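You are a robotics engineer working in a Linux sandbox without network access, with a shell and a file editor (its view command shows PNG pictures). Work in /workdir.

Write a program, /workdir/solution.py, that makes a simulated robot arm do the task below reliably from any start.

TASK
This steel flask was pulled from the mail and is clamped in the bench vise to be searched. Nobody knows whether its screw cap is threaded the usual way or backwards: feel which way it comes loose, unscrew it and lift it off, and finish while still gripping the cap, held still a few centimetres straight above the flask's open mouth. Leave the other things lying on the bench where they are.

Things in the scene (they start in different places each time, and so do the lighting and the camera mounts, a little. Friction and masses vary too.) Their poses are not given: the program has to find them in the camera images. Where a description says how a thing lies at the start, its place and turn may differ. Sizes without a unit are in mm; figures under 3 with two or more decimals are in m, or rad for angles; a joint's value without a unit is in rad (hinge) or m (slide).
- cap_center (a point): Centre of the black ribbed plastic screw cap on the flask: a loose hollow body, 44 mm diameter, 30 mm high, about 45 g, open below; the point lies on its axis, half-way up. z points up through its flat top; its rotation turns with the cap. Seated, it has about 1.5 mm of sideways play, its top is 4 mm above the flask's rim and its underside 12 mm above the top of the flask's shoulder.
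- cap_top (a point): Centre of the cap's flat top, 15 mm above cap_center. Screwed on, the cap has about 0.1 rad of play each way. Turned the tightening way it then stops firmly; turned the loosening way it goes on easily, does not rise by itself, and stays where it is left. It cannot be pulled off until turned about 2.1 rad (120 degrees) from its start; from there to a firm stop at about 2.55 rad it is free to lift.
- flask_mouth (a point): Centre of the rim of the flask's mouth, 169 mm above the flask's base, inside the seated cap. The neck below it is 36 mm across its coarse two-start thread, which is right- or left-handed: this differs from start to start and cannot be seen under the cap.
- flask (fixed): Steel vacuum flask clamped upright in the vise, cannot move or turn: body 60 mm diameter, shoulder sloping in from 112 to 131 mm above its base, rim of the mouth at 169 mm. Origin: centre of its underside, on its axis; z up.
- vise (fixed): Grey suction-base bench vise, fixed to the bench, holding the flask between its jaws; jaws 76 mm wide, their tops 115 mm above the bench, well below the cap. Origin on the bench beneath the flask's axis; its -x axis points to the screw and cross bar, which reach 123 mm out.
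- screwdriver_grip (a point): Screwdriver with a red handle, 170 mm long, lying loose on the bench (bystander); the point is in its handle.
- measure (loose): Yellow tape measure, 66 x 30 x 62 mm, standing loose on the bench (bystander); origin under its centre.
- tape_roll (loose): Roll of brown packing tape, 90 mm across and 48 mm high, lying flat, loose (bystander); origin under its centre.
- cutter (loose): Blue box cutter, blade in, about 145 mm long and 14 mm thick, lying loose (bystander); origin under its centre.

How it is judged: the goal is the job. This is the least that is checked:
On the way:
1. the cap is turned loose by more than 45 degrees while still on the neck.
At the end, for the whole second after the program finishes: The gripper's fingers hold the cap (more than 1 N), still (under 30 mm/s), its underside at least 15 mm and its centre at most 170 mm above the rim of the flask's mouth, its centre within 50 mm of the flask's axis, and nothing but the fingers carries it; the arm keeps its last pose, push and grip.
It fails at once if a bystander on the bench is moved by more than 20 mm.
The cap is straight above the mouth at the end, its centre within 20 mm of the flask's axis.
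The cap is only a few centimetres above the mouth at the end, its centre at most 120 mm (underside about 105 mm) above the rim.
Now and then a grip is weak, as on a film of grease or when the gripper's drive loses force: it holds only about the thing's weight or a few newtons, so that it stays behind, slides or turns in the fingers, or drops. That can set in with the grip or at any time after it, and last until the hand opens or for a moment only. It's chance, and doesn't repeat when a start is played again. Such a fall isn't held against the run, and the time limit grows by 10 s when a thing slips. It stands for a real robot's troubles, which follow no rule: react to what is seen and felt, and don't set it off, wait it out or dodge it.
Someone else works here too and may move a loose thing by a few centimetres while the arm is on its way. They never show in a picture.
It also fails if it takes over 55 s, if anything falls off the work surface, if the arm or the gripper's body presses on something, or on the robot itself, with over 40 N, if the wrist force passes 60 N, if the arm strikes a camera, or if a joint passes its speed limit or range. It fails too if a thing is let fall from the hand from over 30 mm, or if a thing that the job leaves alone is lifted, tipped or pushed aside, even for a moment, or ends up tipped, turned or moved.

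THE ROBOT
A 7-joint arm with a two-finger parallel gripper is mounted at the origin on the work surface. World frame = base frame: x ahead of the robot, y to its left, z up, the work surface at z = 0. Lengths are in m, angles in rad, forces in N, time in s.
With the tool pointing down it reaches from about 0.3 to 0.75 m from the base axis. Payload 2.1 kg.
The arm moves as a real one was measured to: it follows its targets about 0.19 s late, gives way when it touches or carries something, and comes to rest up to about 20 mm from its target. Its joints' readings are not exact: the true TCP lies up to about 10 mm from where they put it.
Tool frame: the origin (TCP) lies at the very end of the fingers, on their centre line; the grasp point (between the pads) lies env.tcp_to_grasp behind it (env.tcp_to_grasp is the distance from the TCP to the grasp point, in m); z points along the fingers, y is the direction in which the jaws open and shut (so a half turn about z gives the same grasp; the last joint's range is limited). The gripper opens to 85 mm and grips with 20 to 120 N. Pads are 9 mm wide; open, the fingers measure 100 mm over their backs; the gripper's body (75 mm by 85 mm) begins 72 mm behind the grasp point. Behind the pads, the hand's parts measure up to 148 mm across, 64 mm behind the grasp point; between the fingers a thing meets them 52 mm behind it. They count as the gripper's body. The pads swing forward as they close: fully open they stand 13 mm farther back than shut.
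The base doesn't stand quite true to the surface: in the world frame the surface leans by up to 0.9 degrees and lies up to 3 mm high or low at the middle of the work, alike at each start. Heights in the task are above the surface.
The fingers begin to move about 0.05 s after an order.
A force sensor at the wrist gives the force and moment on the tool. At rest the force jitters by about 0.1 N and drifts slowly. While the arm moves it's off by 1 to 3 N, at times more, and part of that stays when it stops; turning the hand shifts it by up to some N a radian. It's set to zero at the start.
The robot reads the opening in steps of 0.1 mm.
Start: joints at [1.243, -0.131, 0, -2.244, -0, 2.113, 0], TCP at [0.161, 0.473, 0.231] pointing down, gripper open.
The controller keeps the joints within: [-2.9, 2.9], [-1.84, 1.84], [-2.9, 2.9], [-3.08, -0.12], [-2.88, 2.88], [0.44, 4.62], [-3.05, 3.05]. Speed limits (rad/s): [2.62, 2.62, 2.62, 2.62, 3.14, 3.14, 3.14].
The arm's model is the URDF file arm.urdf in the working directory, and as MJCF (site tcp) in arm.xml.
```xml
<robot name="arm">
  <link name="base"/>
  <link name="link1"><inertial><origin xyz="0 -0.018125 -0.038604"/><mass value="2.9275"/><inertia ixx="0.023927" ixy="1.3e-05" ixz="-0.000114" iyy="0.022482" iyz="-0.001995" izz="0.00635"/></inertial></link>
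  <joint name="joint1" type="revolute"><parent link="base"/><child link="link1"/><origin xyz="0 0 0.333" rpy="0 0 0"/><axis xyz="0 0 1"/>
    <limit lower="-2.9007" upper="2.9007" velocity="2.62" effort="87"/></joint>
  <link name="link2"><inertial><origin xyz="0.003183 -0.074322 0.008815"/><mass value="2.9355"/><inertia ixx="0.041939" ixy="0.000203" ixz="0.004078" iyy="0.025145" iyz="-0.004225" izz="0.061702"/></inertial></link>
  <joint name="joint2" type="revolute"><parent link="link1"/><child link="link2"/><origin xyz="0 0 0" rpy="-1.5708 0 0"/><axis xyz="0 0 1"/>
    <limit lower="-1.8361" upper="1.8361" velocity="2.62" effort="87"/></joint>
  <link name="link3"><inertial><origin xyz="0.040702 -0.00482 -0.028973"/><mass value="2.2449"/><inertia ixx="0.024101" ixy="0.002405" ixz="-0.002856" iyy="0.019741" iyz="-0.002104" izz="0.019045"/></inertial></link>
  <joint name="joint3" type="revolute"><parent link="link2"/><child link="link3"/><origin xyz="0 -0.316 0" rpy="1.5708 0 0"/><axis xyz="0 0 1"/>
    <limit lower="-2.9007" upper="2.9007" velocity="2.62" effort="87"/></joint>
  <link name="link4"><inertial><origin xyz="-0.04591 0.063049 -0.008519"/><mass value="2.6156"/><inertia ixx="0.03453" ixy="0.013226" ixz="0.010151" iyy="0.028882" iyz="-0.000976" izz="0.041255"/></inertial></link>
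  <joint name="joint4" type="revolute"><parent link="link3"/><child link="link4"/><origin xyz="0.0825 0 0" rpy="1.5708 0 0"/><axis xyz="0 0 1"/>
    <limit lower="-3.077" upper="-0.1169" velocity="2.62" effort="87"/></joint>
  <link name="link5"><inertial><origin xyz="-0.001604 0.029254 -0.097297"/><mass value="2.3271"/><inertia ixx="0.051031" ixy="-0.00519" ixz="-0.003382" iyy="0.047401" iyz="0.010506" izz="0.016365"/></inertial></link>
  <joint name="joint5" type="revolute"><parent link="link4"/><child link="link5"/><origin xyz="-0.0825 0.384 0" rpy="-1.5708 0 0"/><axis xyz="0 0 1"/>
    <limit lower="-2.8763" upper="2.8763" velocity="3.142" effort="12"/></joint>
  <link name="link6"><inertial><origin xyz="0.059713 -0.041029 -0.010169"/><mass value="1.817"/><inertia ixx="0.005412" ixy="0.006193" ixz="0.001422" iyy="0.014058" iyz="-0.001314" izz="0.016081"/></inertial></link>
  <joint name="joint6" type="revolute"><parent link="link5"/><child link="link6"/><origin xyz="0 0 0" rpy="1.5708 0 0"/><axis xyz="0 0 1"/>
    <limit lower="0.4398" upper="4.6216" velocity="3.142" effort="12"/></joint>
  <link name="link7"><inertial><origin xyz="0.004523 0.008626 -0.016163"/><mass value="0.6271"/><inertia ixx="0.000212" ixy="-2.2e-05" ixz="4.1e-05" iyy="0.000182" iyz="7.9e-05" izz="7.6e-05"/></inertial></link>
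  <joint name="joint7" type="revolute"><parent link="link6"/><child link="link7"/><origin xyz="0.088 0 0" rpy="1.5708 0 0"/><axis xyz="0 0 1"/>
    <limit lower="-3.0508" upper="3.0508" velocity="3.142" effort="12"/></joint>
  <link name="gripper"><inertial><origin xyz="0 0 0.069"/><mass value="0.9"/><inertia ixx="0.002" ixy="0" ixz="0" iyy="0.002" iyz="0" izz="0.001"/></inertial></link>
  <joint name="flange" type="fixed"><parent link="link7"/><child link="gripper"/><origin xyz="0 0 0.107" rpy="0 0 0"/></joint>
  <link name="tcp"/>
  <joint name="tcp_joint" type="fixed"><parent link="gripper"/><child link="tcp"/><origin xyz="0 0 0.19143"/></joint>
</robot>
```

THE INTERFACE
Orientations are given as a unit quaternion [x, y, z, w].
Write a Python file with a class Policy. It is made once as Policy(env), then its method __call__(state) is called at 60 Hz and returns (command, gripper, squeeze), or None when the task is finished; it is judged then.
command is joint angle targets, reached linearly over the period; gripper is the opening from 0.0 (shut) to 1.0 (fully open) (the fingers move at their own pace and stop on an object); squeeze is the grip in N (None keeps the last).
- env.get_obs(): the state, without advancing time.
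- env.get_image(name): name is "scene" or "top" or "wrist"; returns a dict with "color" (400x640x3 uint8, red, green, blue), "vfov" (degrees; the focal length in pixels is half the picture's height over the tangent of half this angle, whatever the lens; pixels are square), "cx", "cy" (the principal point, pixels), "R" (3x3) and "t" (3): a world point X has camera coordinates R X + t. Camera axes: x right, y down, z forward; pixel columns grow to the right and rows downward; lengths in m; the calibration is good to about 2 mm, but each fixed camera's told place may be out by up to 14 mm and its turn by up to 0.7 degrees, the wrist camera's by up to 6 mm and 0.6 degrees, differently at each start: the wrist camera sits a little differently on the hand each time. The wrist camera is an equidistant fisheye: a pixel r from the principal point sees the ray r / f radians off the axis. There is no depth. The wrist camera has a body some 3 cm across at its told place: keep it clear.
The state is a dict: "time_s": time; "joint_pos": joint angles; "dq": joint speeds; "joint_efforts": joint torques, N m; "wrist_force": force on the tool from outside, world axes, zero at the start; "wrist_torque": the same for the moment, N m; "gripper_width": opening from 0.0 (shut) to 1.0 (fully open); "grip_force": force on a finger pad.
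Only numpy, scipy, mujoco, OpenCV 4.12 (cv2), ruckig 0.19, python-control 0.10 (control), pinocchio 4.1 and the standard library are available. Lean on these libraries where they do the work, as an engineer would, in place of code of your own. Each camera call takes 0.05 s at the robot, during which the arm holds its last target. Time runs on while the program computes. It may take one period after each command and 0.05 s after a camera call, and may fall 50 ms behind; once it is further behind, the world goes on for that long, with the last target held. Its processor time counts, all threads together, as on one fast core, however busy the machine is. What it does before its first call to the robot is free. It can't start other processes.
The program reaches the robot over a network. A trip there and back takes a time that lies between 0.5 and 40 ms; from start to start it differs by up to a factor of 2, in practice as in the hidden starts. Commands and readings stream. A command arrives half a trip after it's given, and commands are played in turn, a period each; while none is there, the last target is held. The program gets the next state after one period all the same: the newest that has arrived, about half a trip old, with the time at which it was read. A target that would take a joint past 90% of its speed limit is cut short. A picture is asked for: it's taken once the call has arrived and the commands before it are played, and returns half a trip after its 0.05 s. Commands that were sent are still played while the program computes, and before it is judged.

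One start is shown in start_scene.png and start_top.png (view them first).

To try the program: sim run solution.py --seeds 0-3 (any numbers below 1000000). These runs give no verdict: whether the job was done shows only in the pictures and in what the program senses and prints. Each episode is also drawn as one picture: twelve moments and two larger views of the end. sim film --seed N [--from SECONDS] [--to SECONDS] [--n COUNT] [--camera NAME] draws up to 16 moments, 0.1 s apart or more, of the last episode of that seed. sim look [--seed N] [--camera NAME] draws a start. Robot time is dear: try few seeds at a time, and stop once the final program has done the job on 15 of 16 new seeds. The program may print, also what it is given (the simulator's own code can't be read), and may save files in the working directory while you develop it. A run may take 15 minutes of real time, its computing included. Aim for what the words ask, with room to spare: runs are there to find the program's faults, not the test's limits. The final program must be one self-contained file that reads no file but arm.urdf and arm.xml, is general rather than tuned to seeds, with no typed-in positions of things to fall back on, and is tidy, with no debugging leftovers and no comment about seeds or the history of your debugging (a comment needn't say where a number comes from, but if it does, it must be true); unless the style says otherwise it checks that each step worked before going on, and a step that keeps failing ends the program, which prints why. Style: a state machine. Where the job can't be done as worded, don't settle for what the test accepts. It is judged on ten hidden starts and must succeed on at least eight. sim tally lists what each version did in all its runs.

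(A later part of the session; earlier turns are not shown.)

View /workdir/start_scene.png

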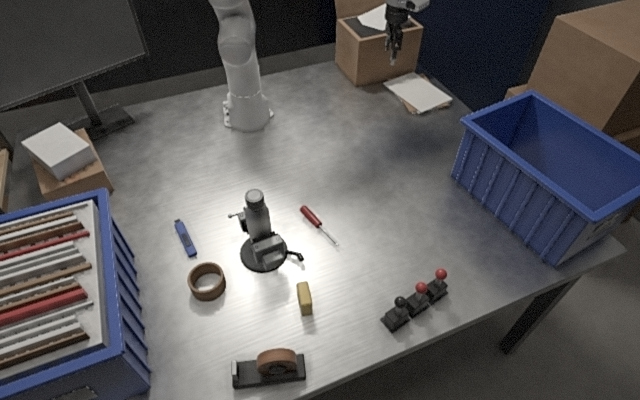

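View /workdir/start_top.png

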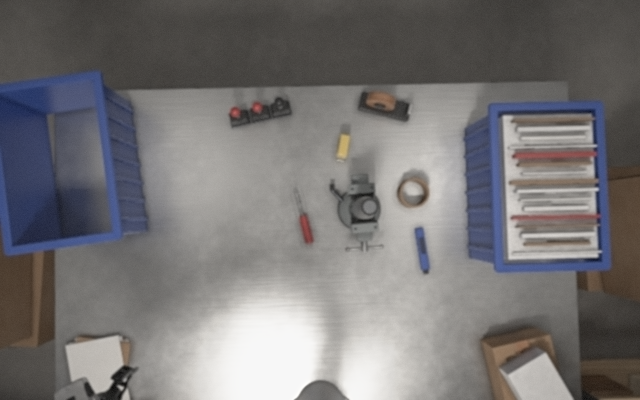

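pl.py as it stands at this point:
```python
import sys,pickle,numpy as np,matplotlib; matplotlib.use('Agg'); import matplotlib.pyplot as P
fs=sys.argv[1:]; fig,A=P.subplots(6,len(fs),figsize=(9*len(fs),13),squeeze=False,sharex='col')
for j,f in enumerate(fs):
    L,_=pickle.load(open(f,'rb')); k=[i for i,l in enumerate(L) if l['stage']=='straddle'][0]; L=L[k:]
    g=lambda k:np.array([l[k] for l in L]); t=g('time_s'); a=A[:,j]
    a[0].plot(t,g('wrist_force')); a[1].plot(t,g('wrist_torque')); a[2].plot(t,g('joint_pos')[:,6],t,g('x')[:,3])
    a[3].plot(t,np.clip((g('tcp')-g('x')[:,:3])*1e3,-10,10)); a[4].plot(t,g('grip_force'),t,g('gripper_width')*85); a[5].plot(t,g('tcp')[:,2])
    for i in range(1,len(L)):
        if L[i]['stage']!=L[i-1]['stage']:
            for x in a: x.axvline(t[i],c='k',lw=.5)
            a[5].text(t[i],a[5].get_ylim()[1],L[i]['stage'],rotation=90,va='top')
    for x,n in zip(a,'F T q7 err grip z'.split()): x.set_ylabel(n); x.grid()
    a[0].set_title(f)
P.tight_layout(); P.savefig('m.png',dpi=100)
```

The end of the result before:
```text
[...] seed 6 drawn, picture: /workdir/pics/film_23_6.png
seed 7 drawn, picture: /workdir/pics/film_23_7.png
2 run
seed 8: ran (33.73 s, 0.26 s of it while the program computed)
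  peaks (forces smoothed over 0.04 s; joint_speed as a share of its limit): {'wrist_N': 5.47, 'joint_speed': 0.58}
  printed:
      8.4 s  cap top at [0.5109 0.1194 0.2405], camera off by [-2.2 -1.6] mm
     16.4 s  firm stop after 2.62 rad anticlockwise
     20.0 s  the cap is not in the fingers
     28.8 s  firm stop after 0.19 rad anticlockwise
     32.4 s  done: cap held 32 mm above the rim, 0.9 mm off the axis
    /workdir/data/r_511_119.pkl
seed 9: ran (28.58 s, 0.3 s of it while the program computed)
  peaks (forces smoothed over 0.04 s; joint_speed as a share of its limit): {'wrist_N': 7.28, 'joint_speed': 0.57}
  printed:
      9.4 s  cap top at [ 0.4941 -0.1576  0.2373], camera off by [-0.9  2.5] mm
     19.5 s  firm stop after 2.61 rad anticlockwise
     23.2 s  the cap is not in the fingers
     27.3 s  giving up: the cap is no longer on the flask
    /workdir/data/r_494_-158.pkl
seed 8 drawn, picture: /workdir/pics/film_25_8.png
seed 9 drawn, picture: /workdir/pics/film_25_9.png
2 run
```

```bash
cd /workdir; python pl.py data/r_609_-5.pkl data/r_554_153.pkl; cp m.png m1.png; python pl.py data/r_511_119.pkl data/r_494_-158.pkl; cp m.png m2.png; cat > w.py <<'E'
import sys,pickle,cv2,numpy as np
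rows=[]
for f in sys.argv[1:]:
    L,ims=pickle.load(open(f,'rb')); r=[]
    for n,i,t in ims[-6:]:
        c=cv2.resize(i['color'][130:350,200:420,::-1],None,fx=1.5,fy=1.5,interpolation=cv2.INTER_CUBIC); cv2.putText(c,'%.1f'%t,(5,20),0,.6,(0,255,255),1); r.append(c)
    rows.append(np.hstack(r))
cv2.imwrite('m.png',np.vstack(rows))
E
python w.py data/r_609_-5.pkl data/r_575_61.pkl data/r_576_104.pkl data/r_494_-158.pkl; sim film --seed 6 --from 19.8 --to 21.3 --n 16 --camera wrist
```

View /workdir/m1.png

View /workdir/m2.png

View /workdir/m.png

```text
picture: /workdir/pics/part_0_6.png
```

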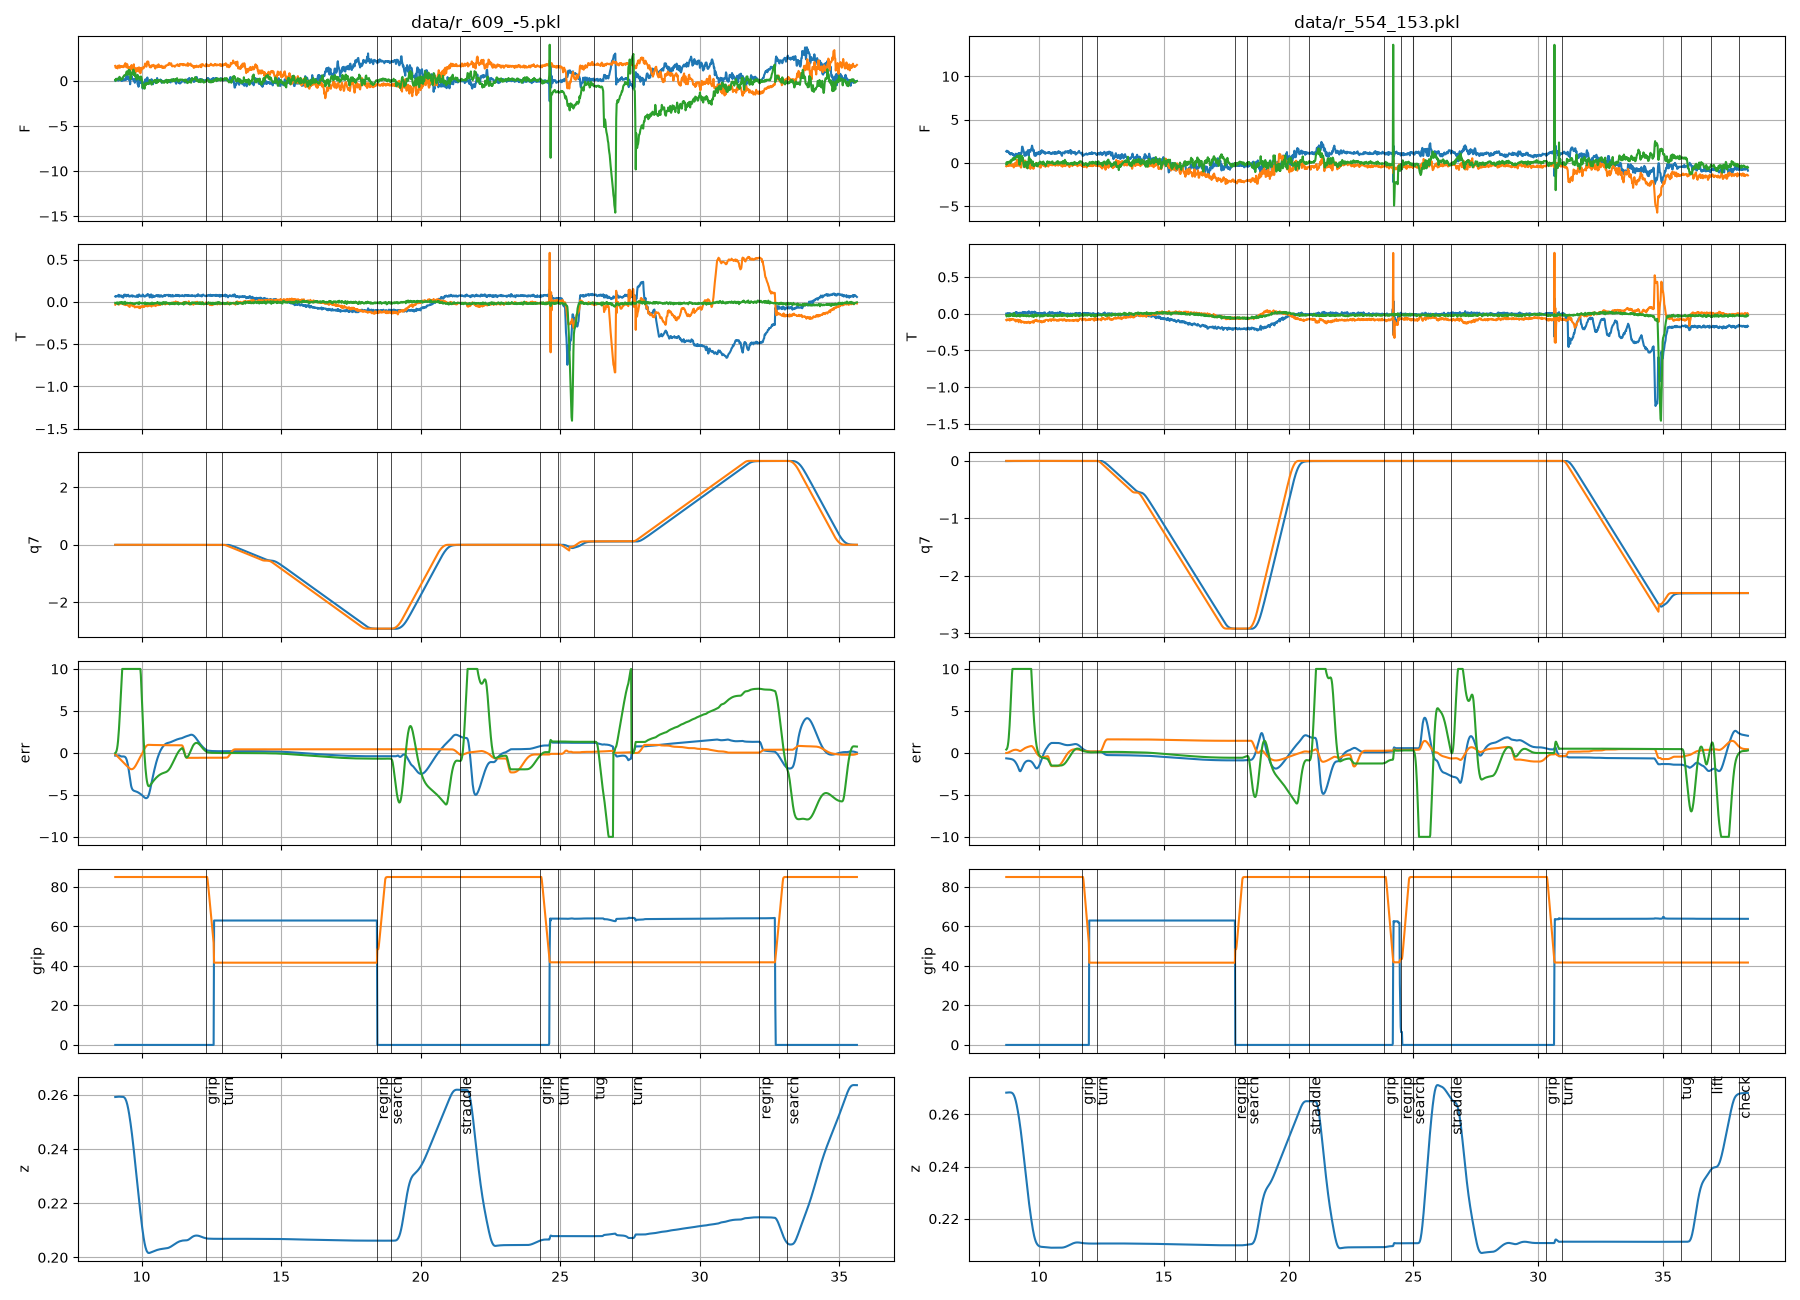

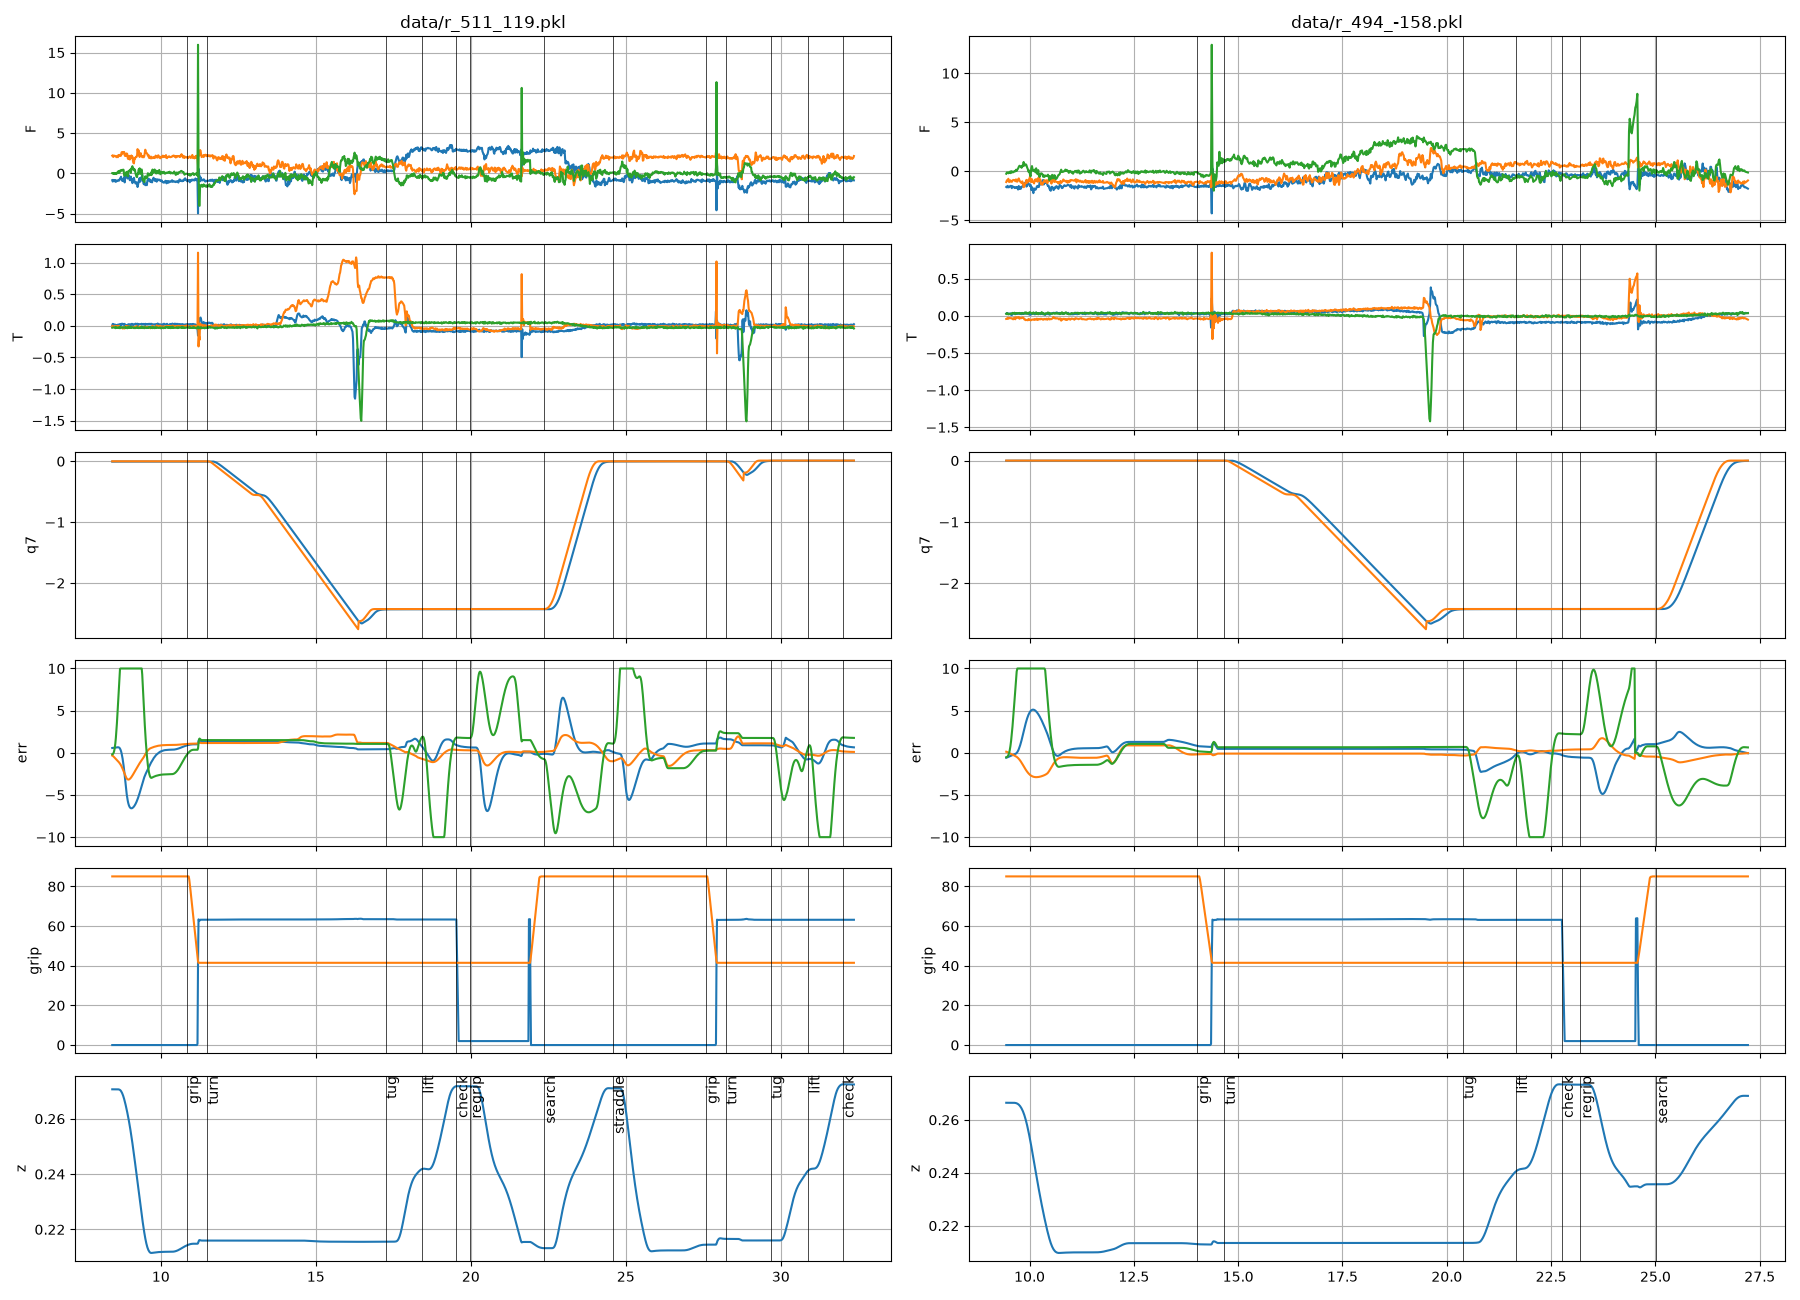

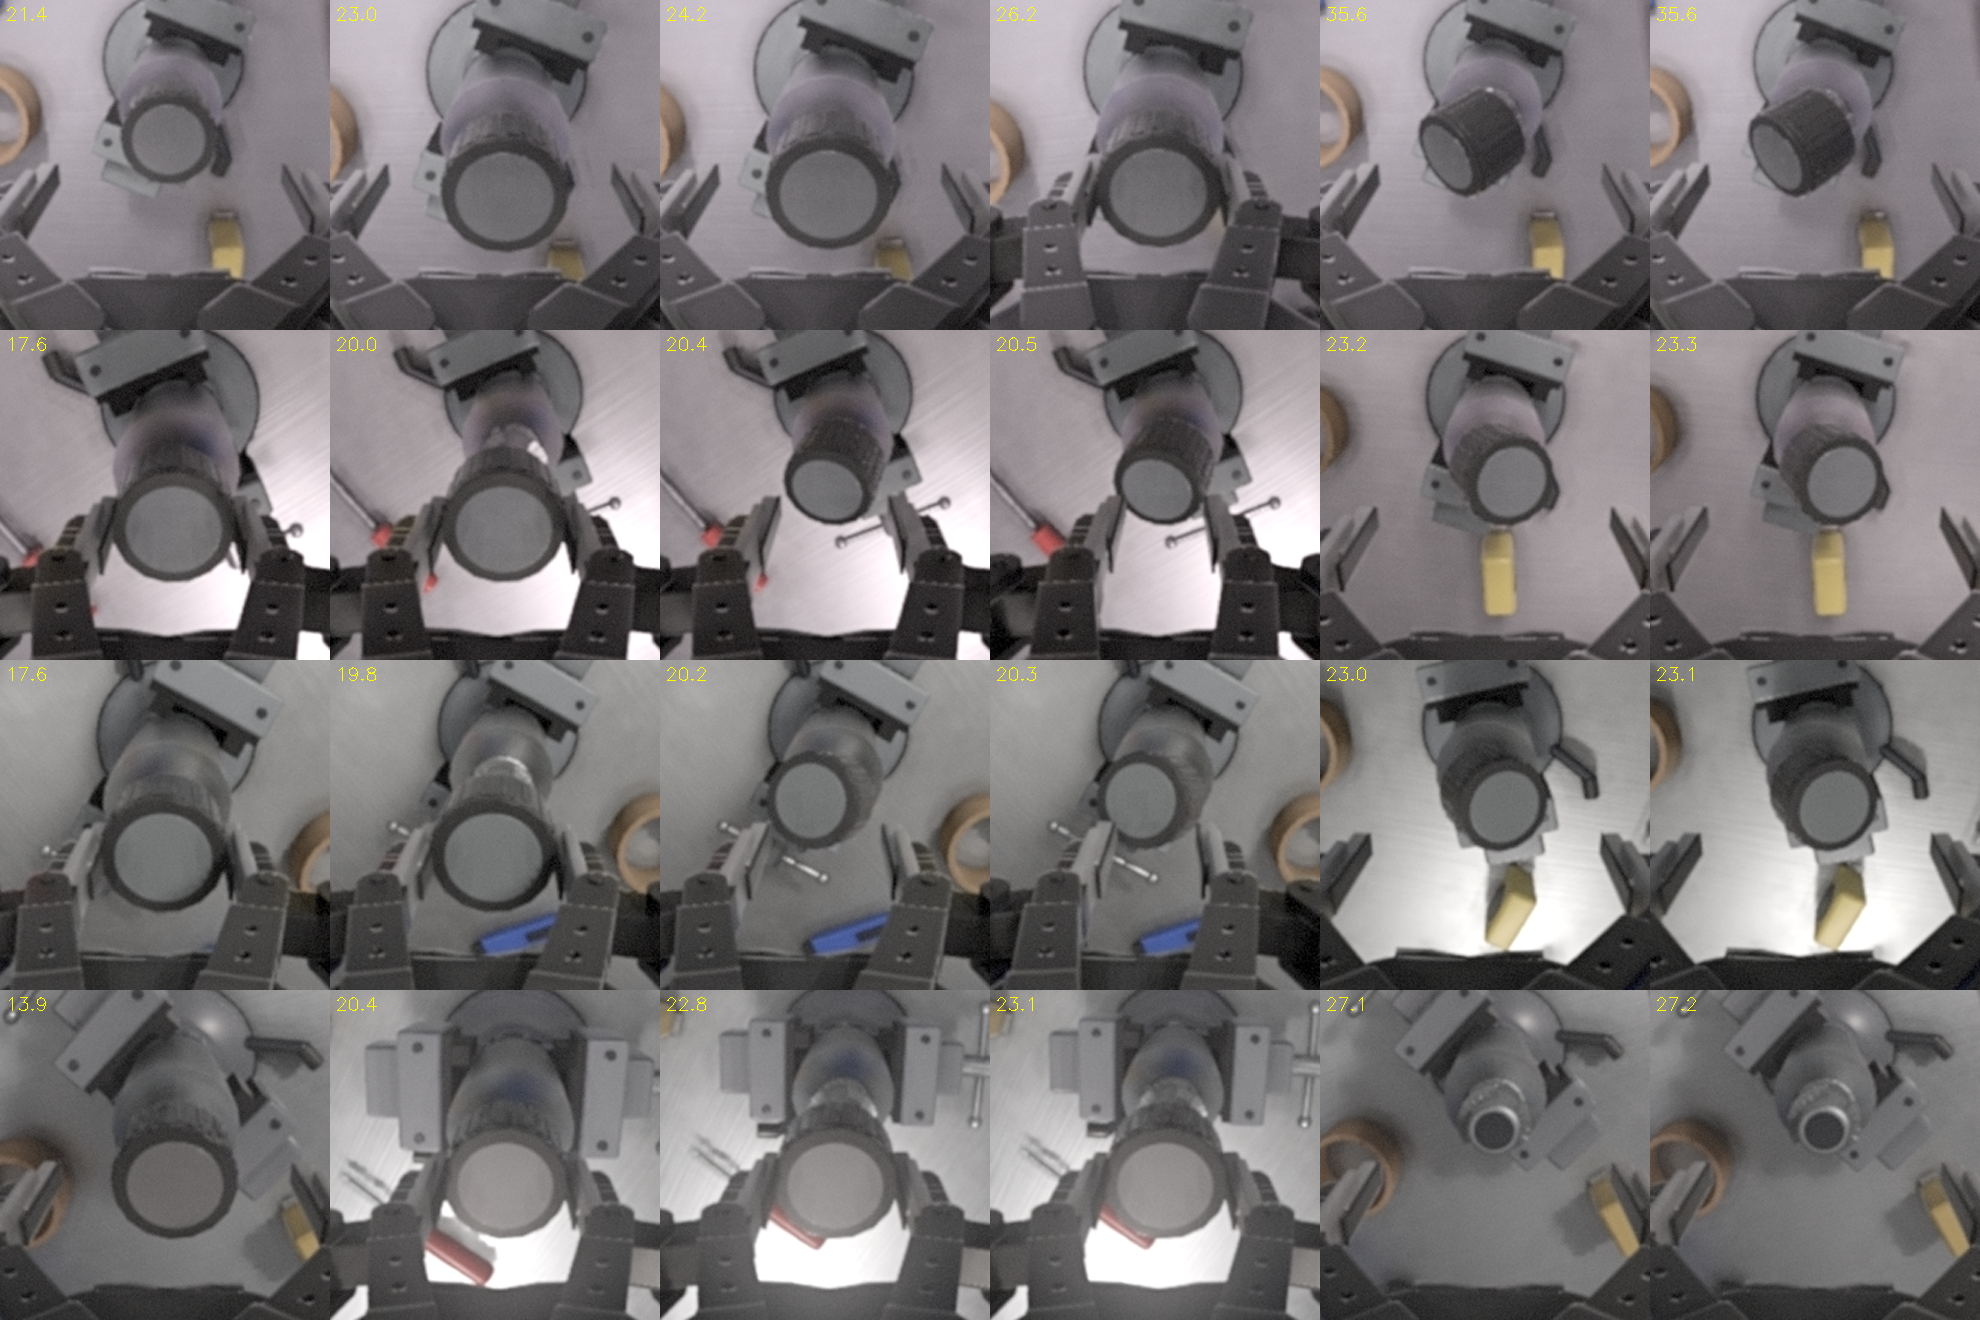

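```bash
cd /workdir; sim film --seed 9 --from 24.3 --to 25.8 --n 12 --camera wrist; sim film --seed 4 --from 32.4 --to 34.6 --n 12 --camera wrist; python -c "
import pickle
L,_=pickle.load(open('data/r_554_153.pkl','rb'))
for l in L:
    if 24.35<l['time_s']<24.7: print(round(l['time_s'],2),round(l['grip_force'],2),round(l['gripper_width']*85,1),l['op'])
"; cp data/r_609_-5.pkl data/r_575_61.pkl data/r_576_104.pkl data/r_494_-158.pkl /tmp/
```

```text
picture: /workdir/pics/part_1_9.png
picture: /workdir/pics/part_2_4.png
24.36 62.59 41.8 0.0
24.38 62.59 41.8 0.0
24.39 62.01 41.8 0.0
24.41 61.94 41.8 0.0
24.43 61.92 41.8 0.0
24.44 61.93 41.8 0.0
24.46 30.95 42.8 0.0
24.48 20.78 43.1 0.0
24.49 9.19 43.4 1.0
24.51 6.51 43.6 1.0
24.52 6.51 43.6 1.0
24.54 6.51 43.6 1.0
24.56 0.0 44.9 1.0
24.57 0.0 47.0 1.0
24.59 0.0 49.5 1.0
24.61 0.0 52.0 1.0
24.62 0.0 54.4 1.0
24.64 0.0 56.9 1.0
24.66 0.0 59.4 1.0
24.68 0.0 61.8 1.0
24.69 0.0 64.4 1.0
```

View /workdir/pics/part_1_9.png

View /workdir/pics/part_2_4.png

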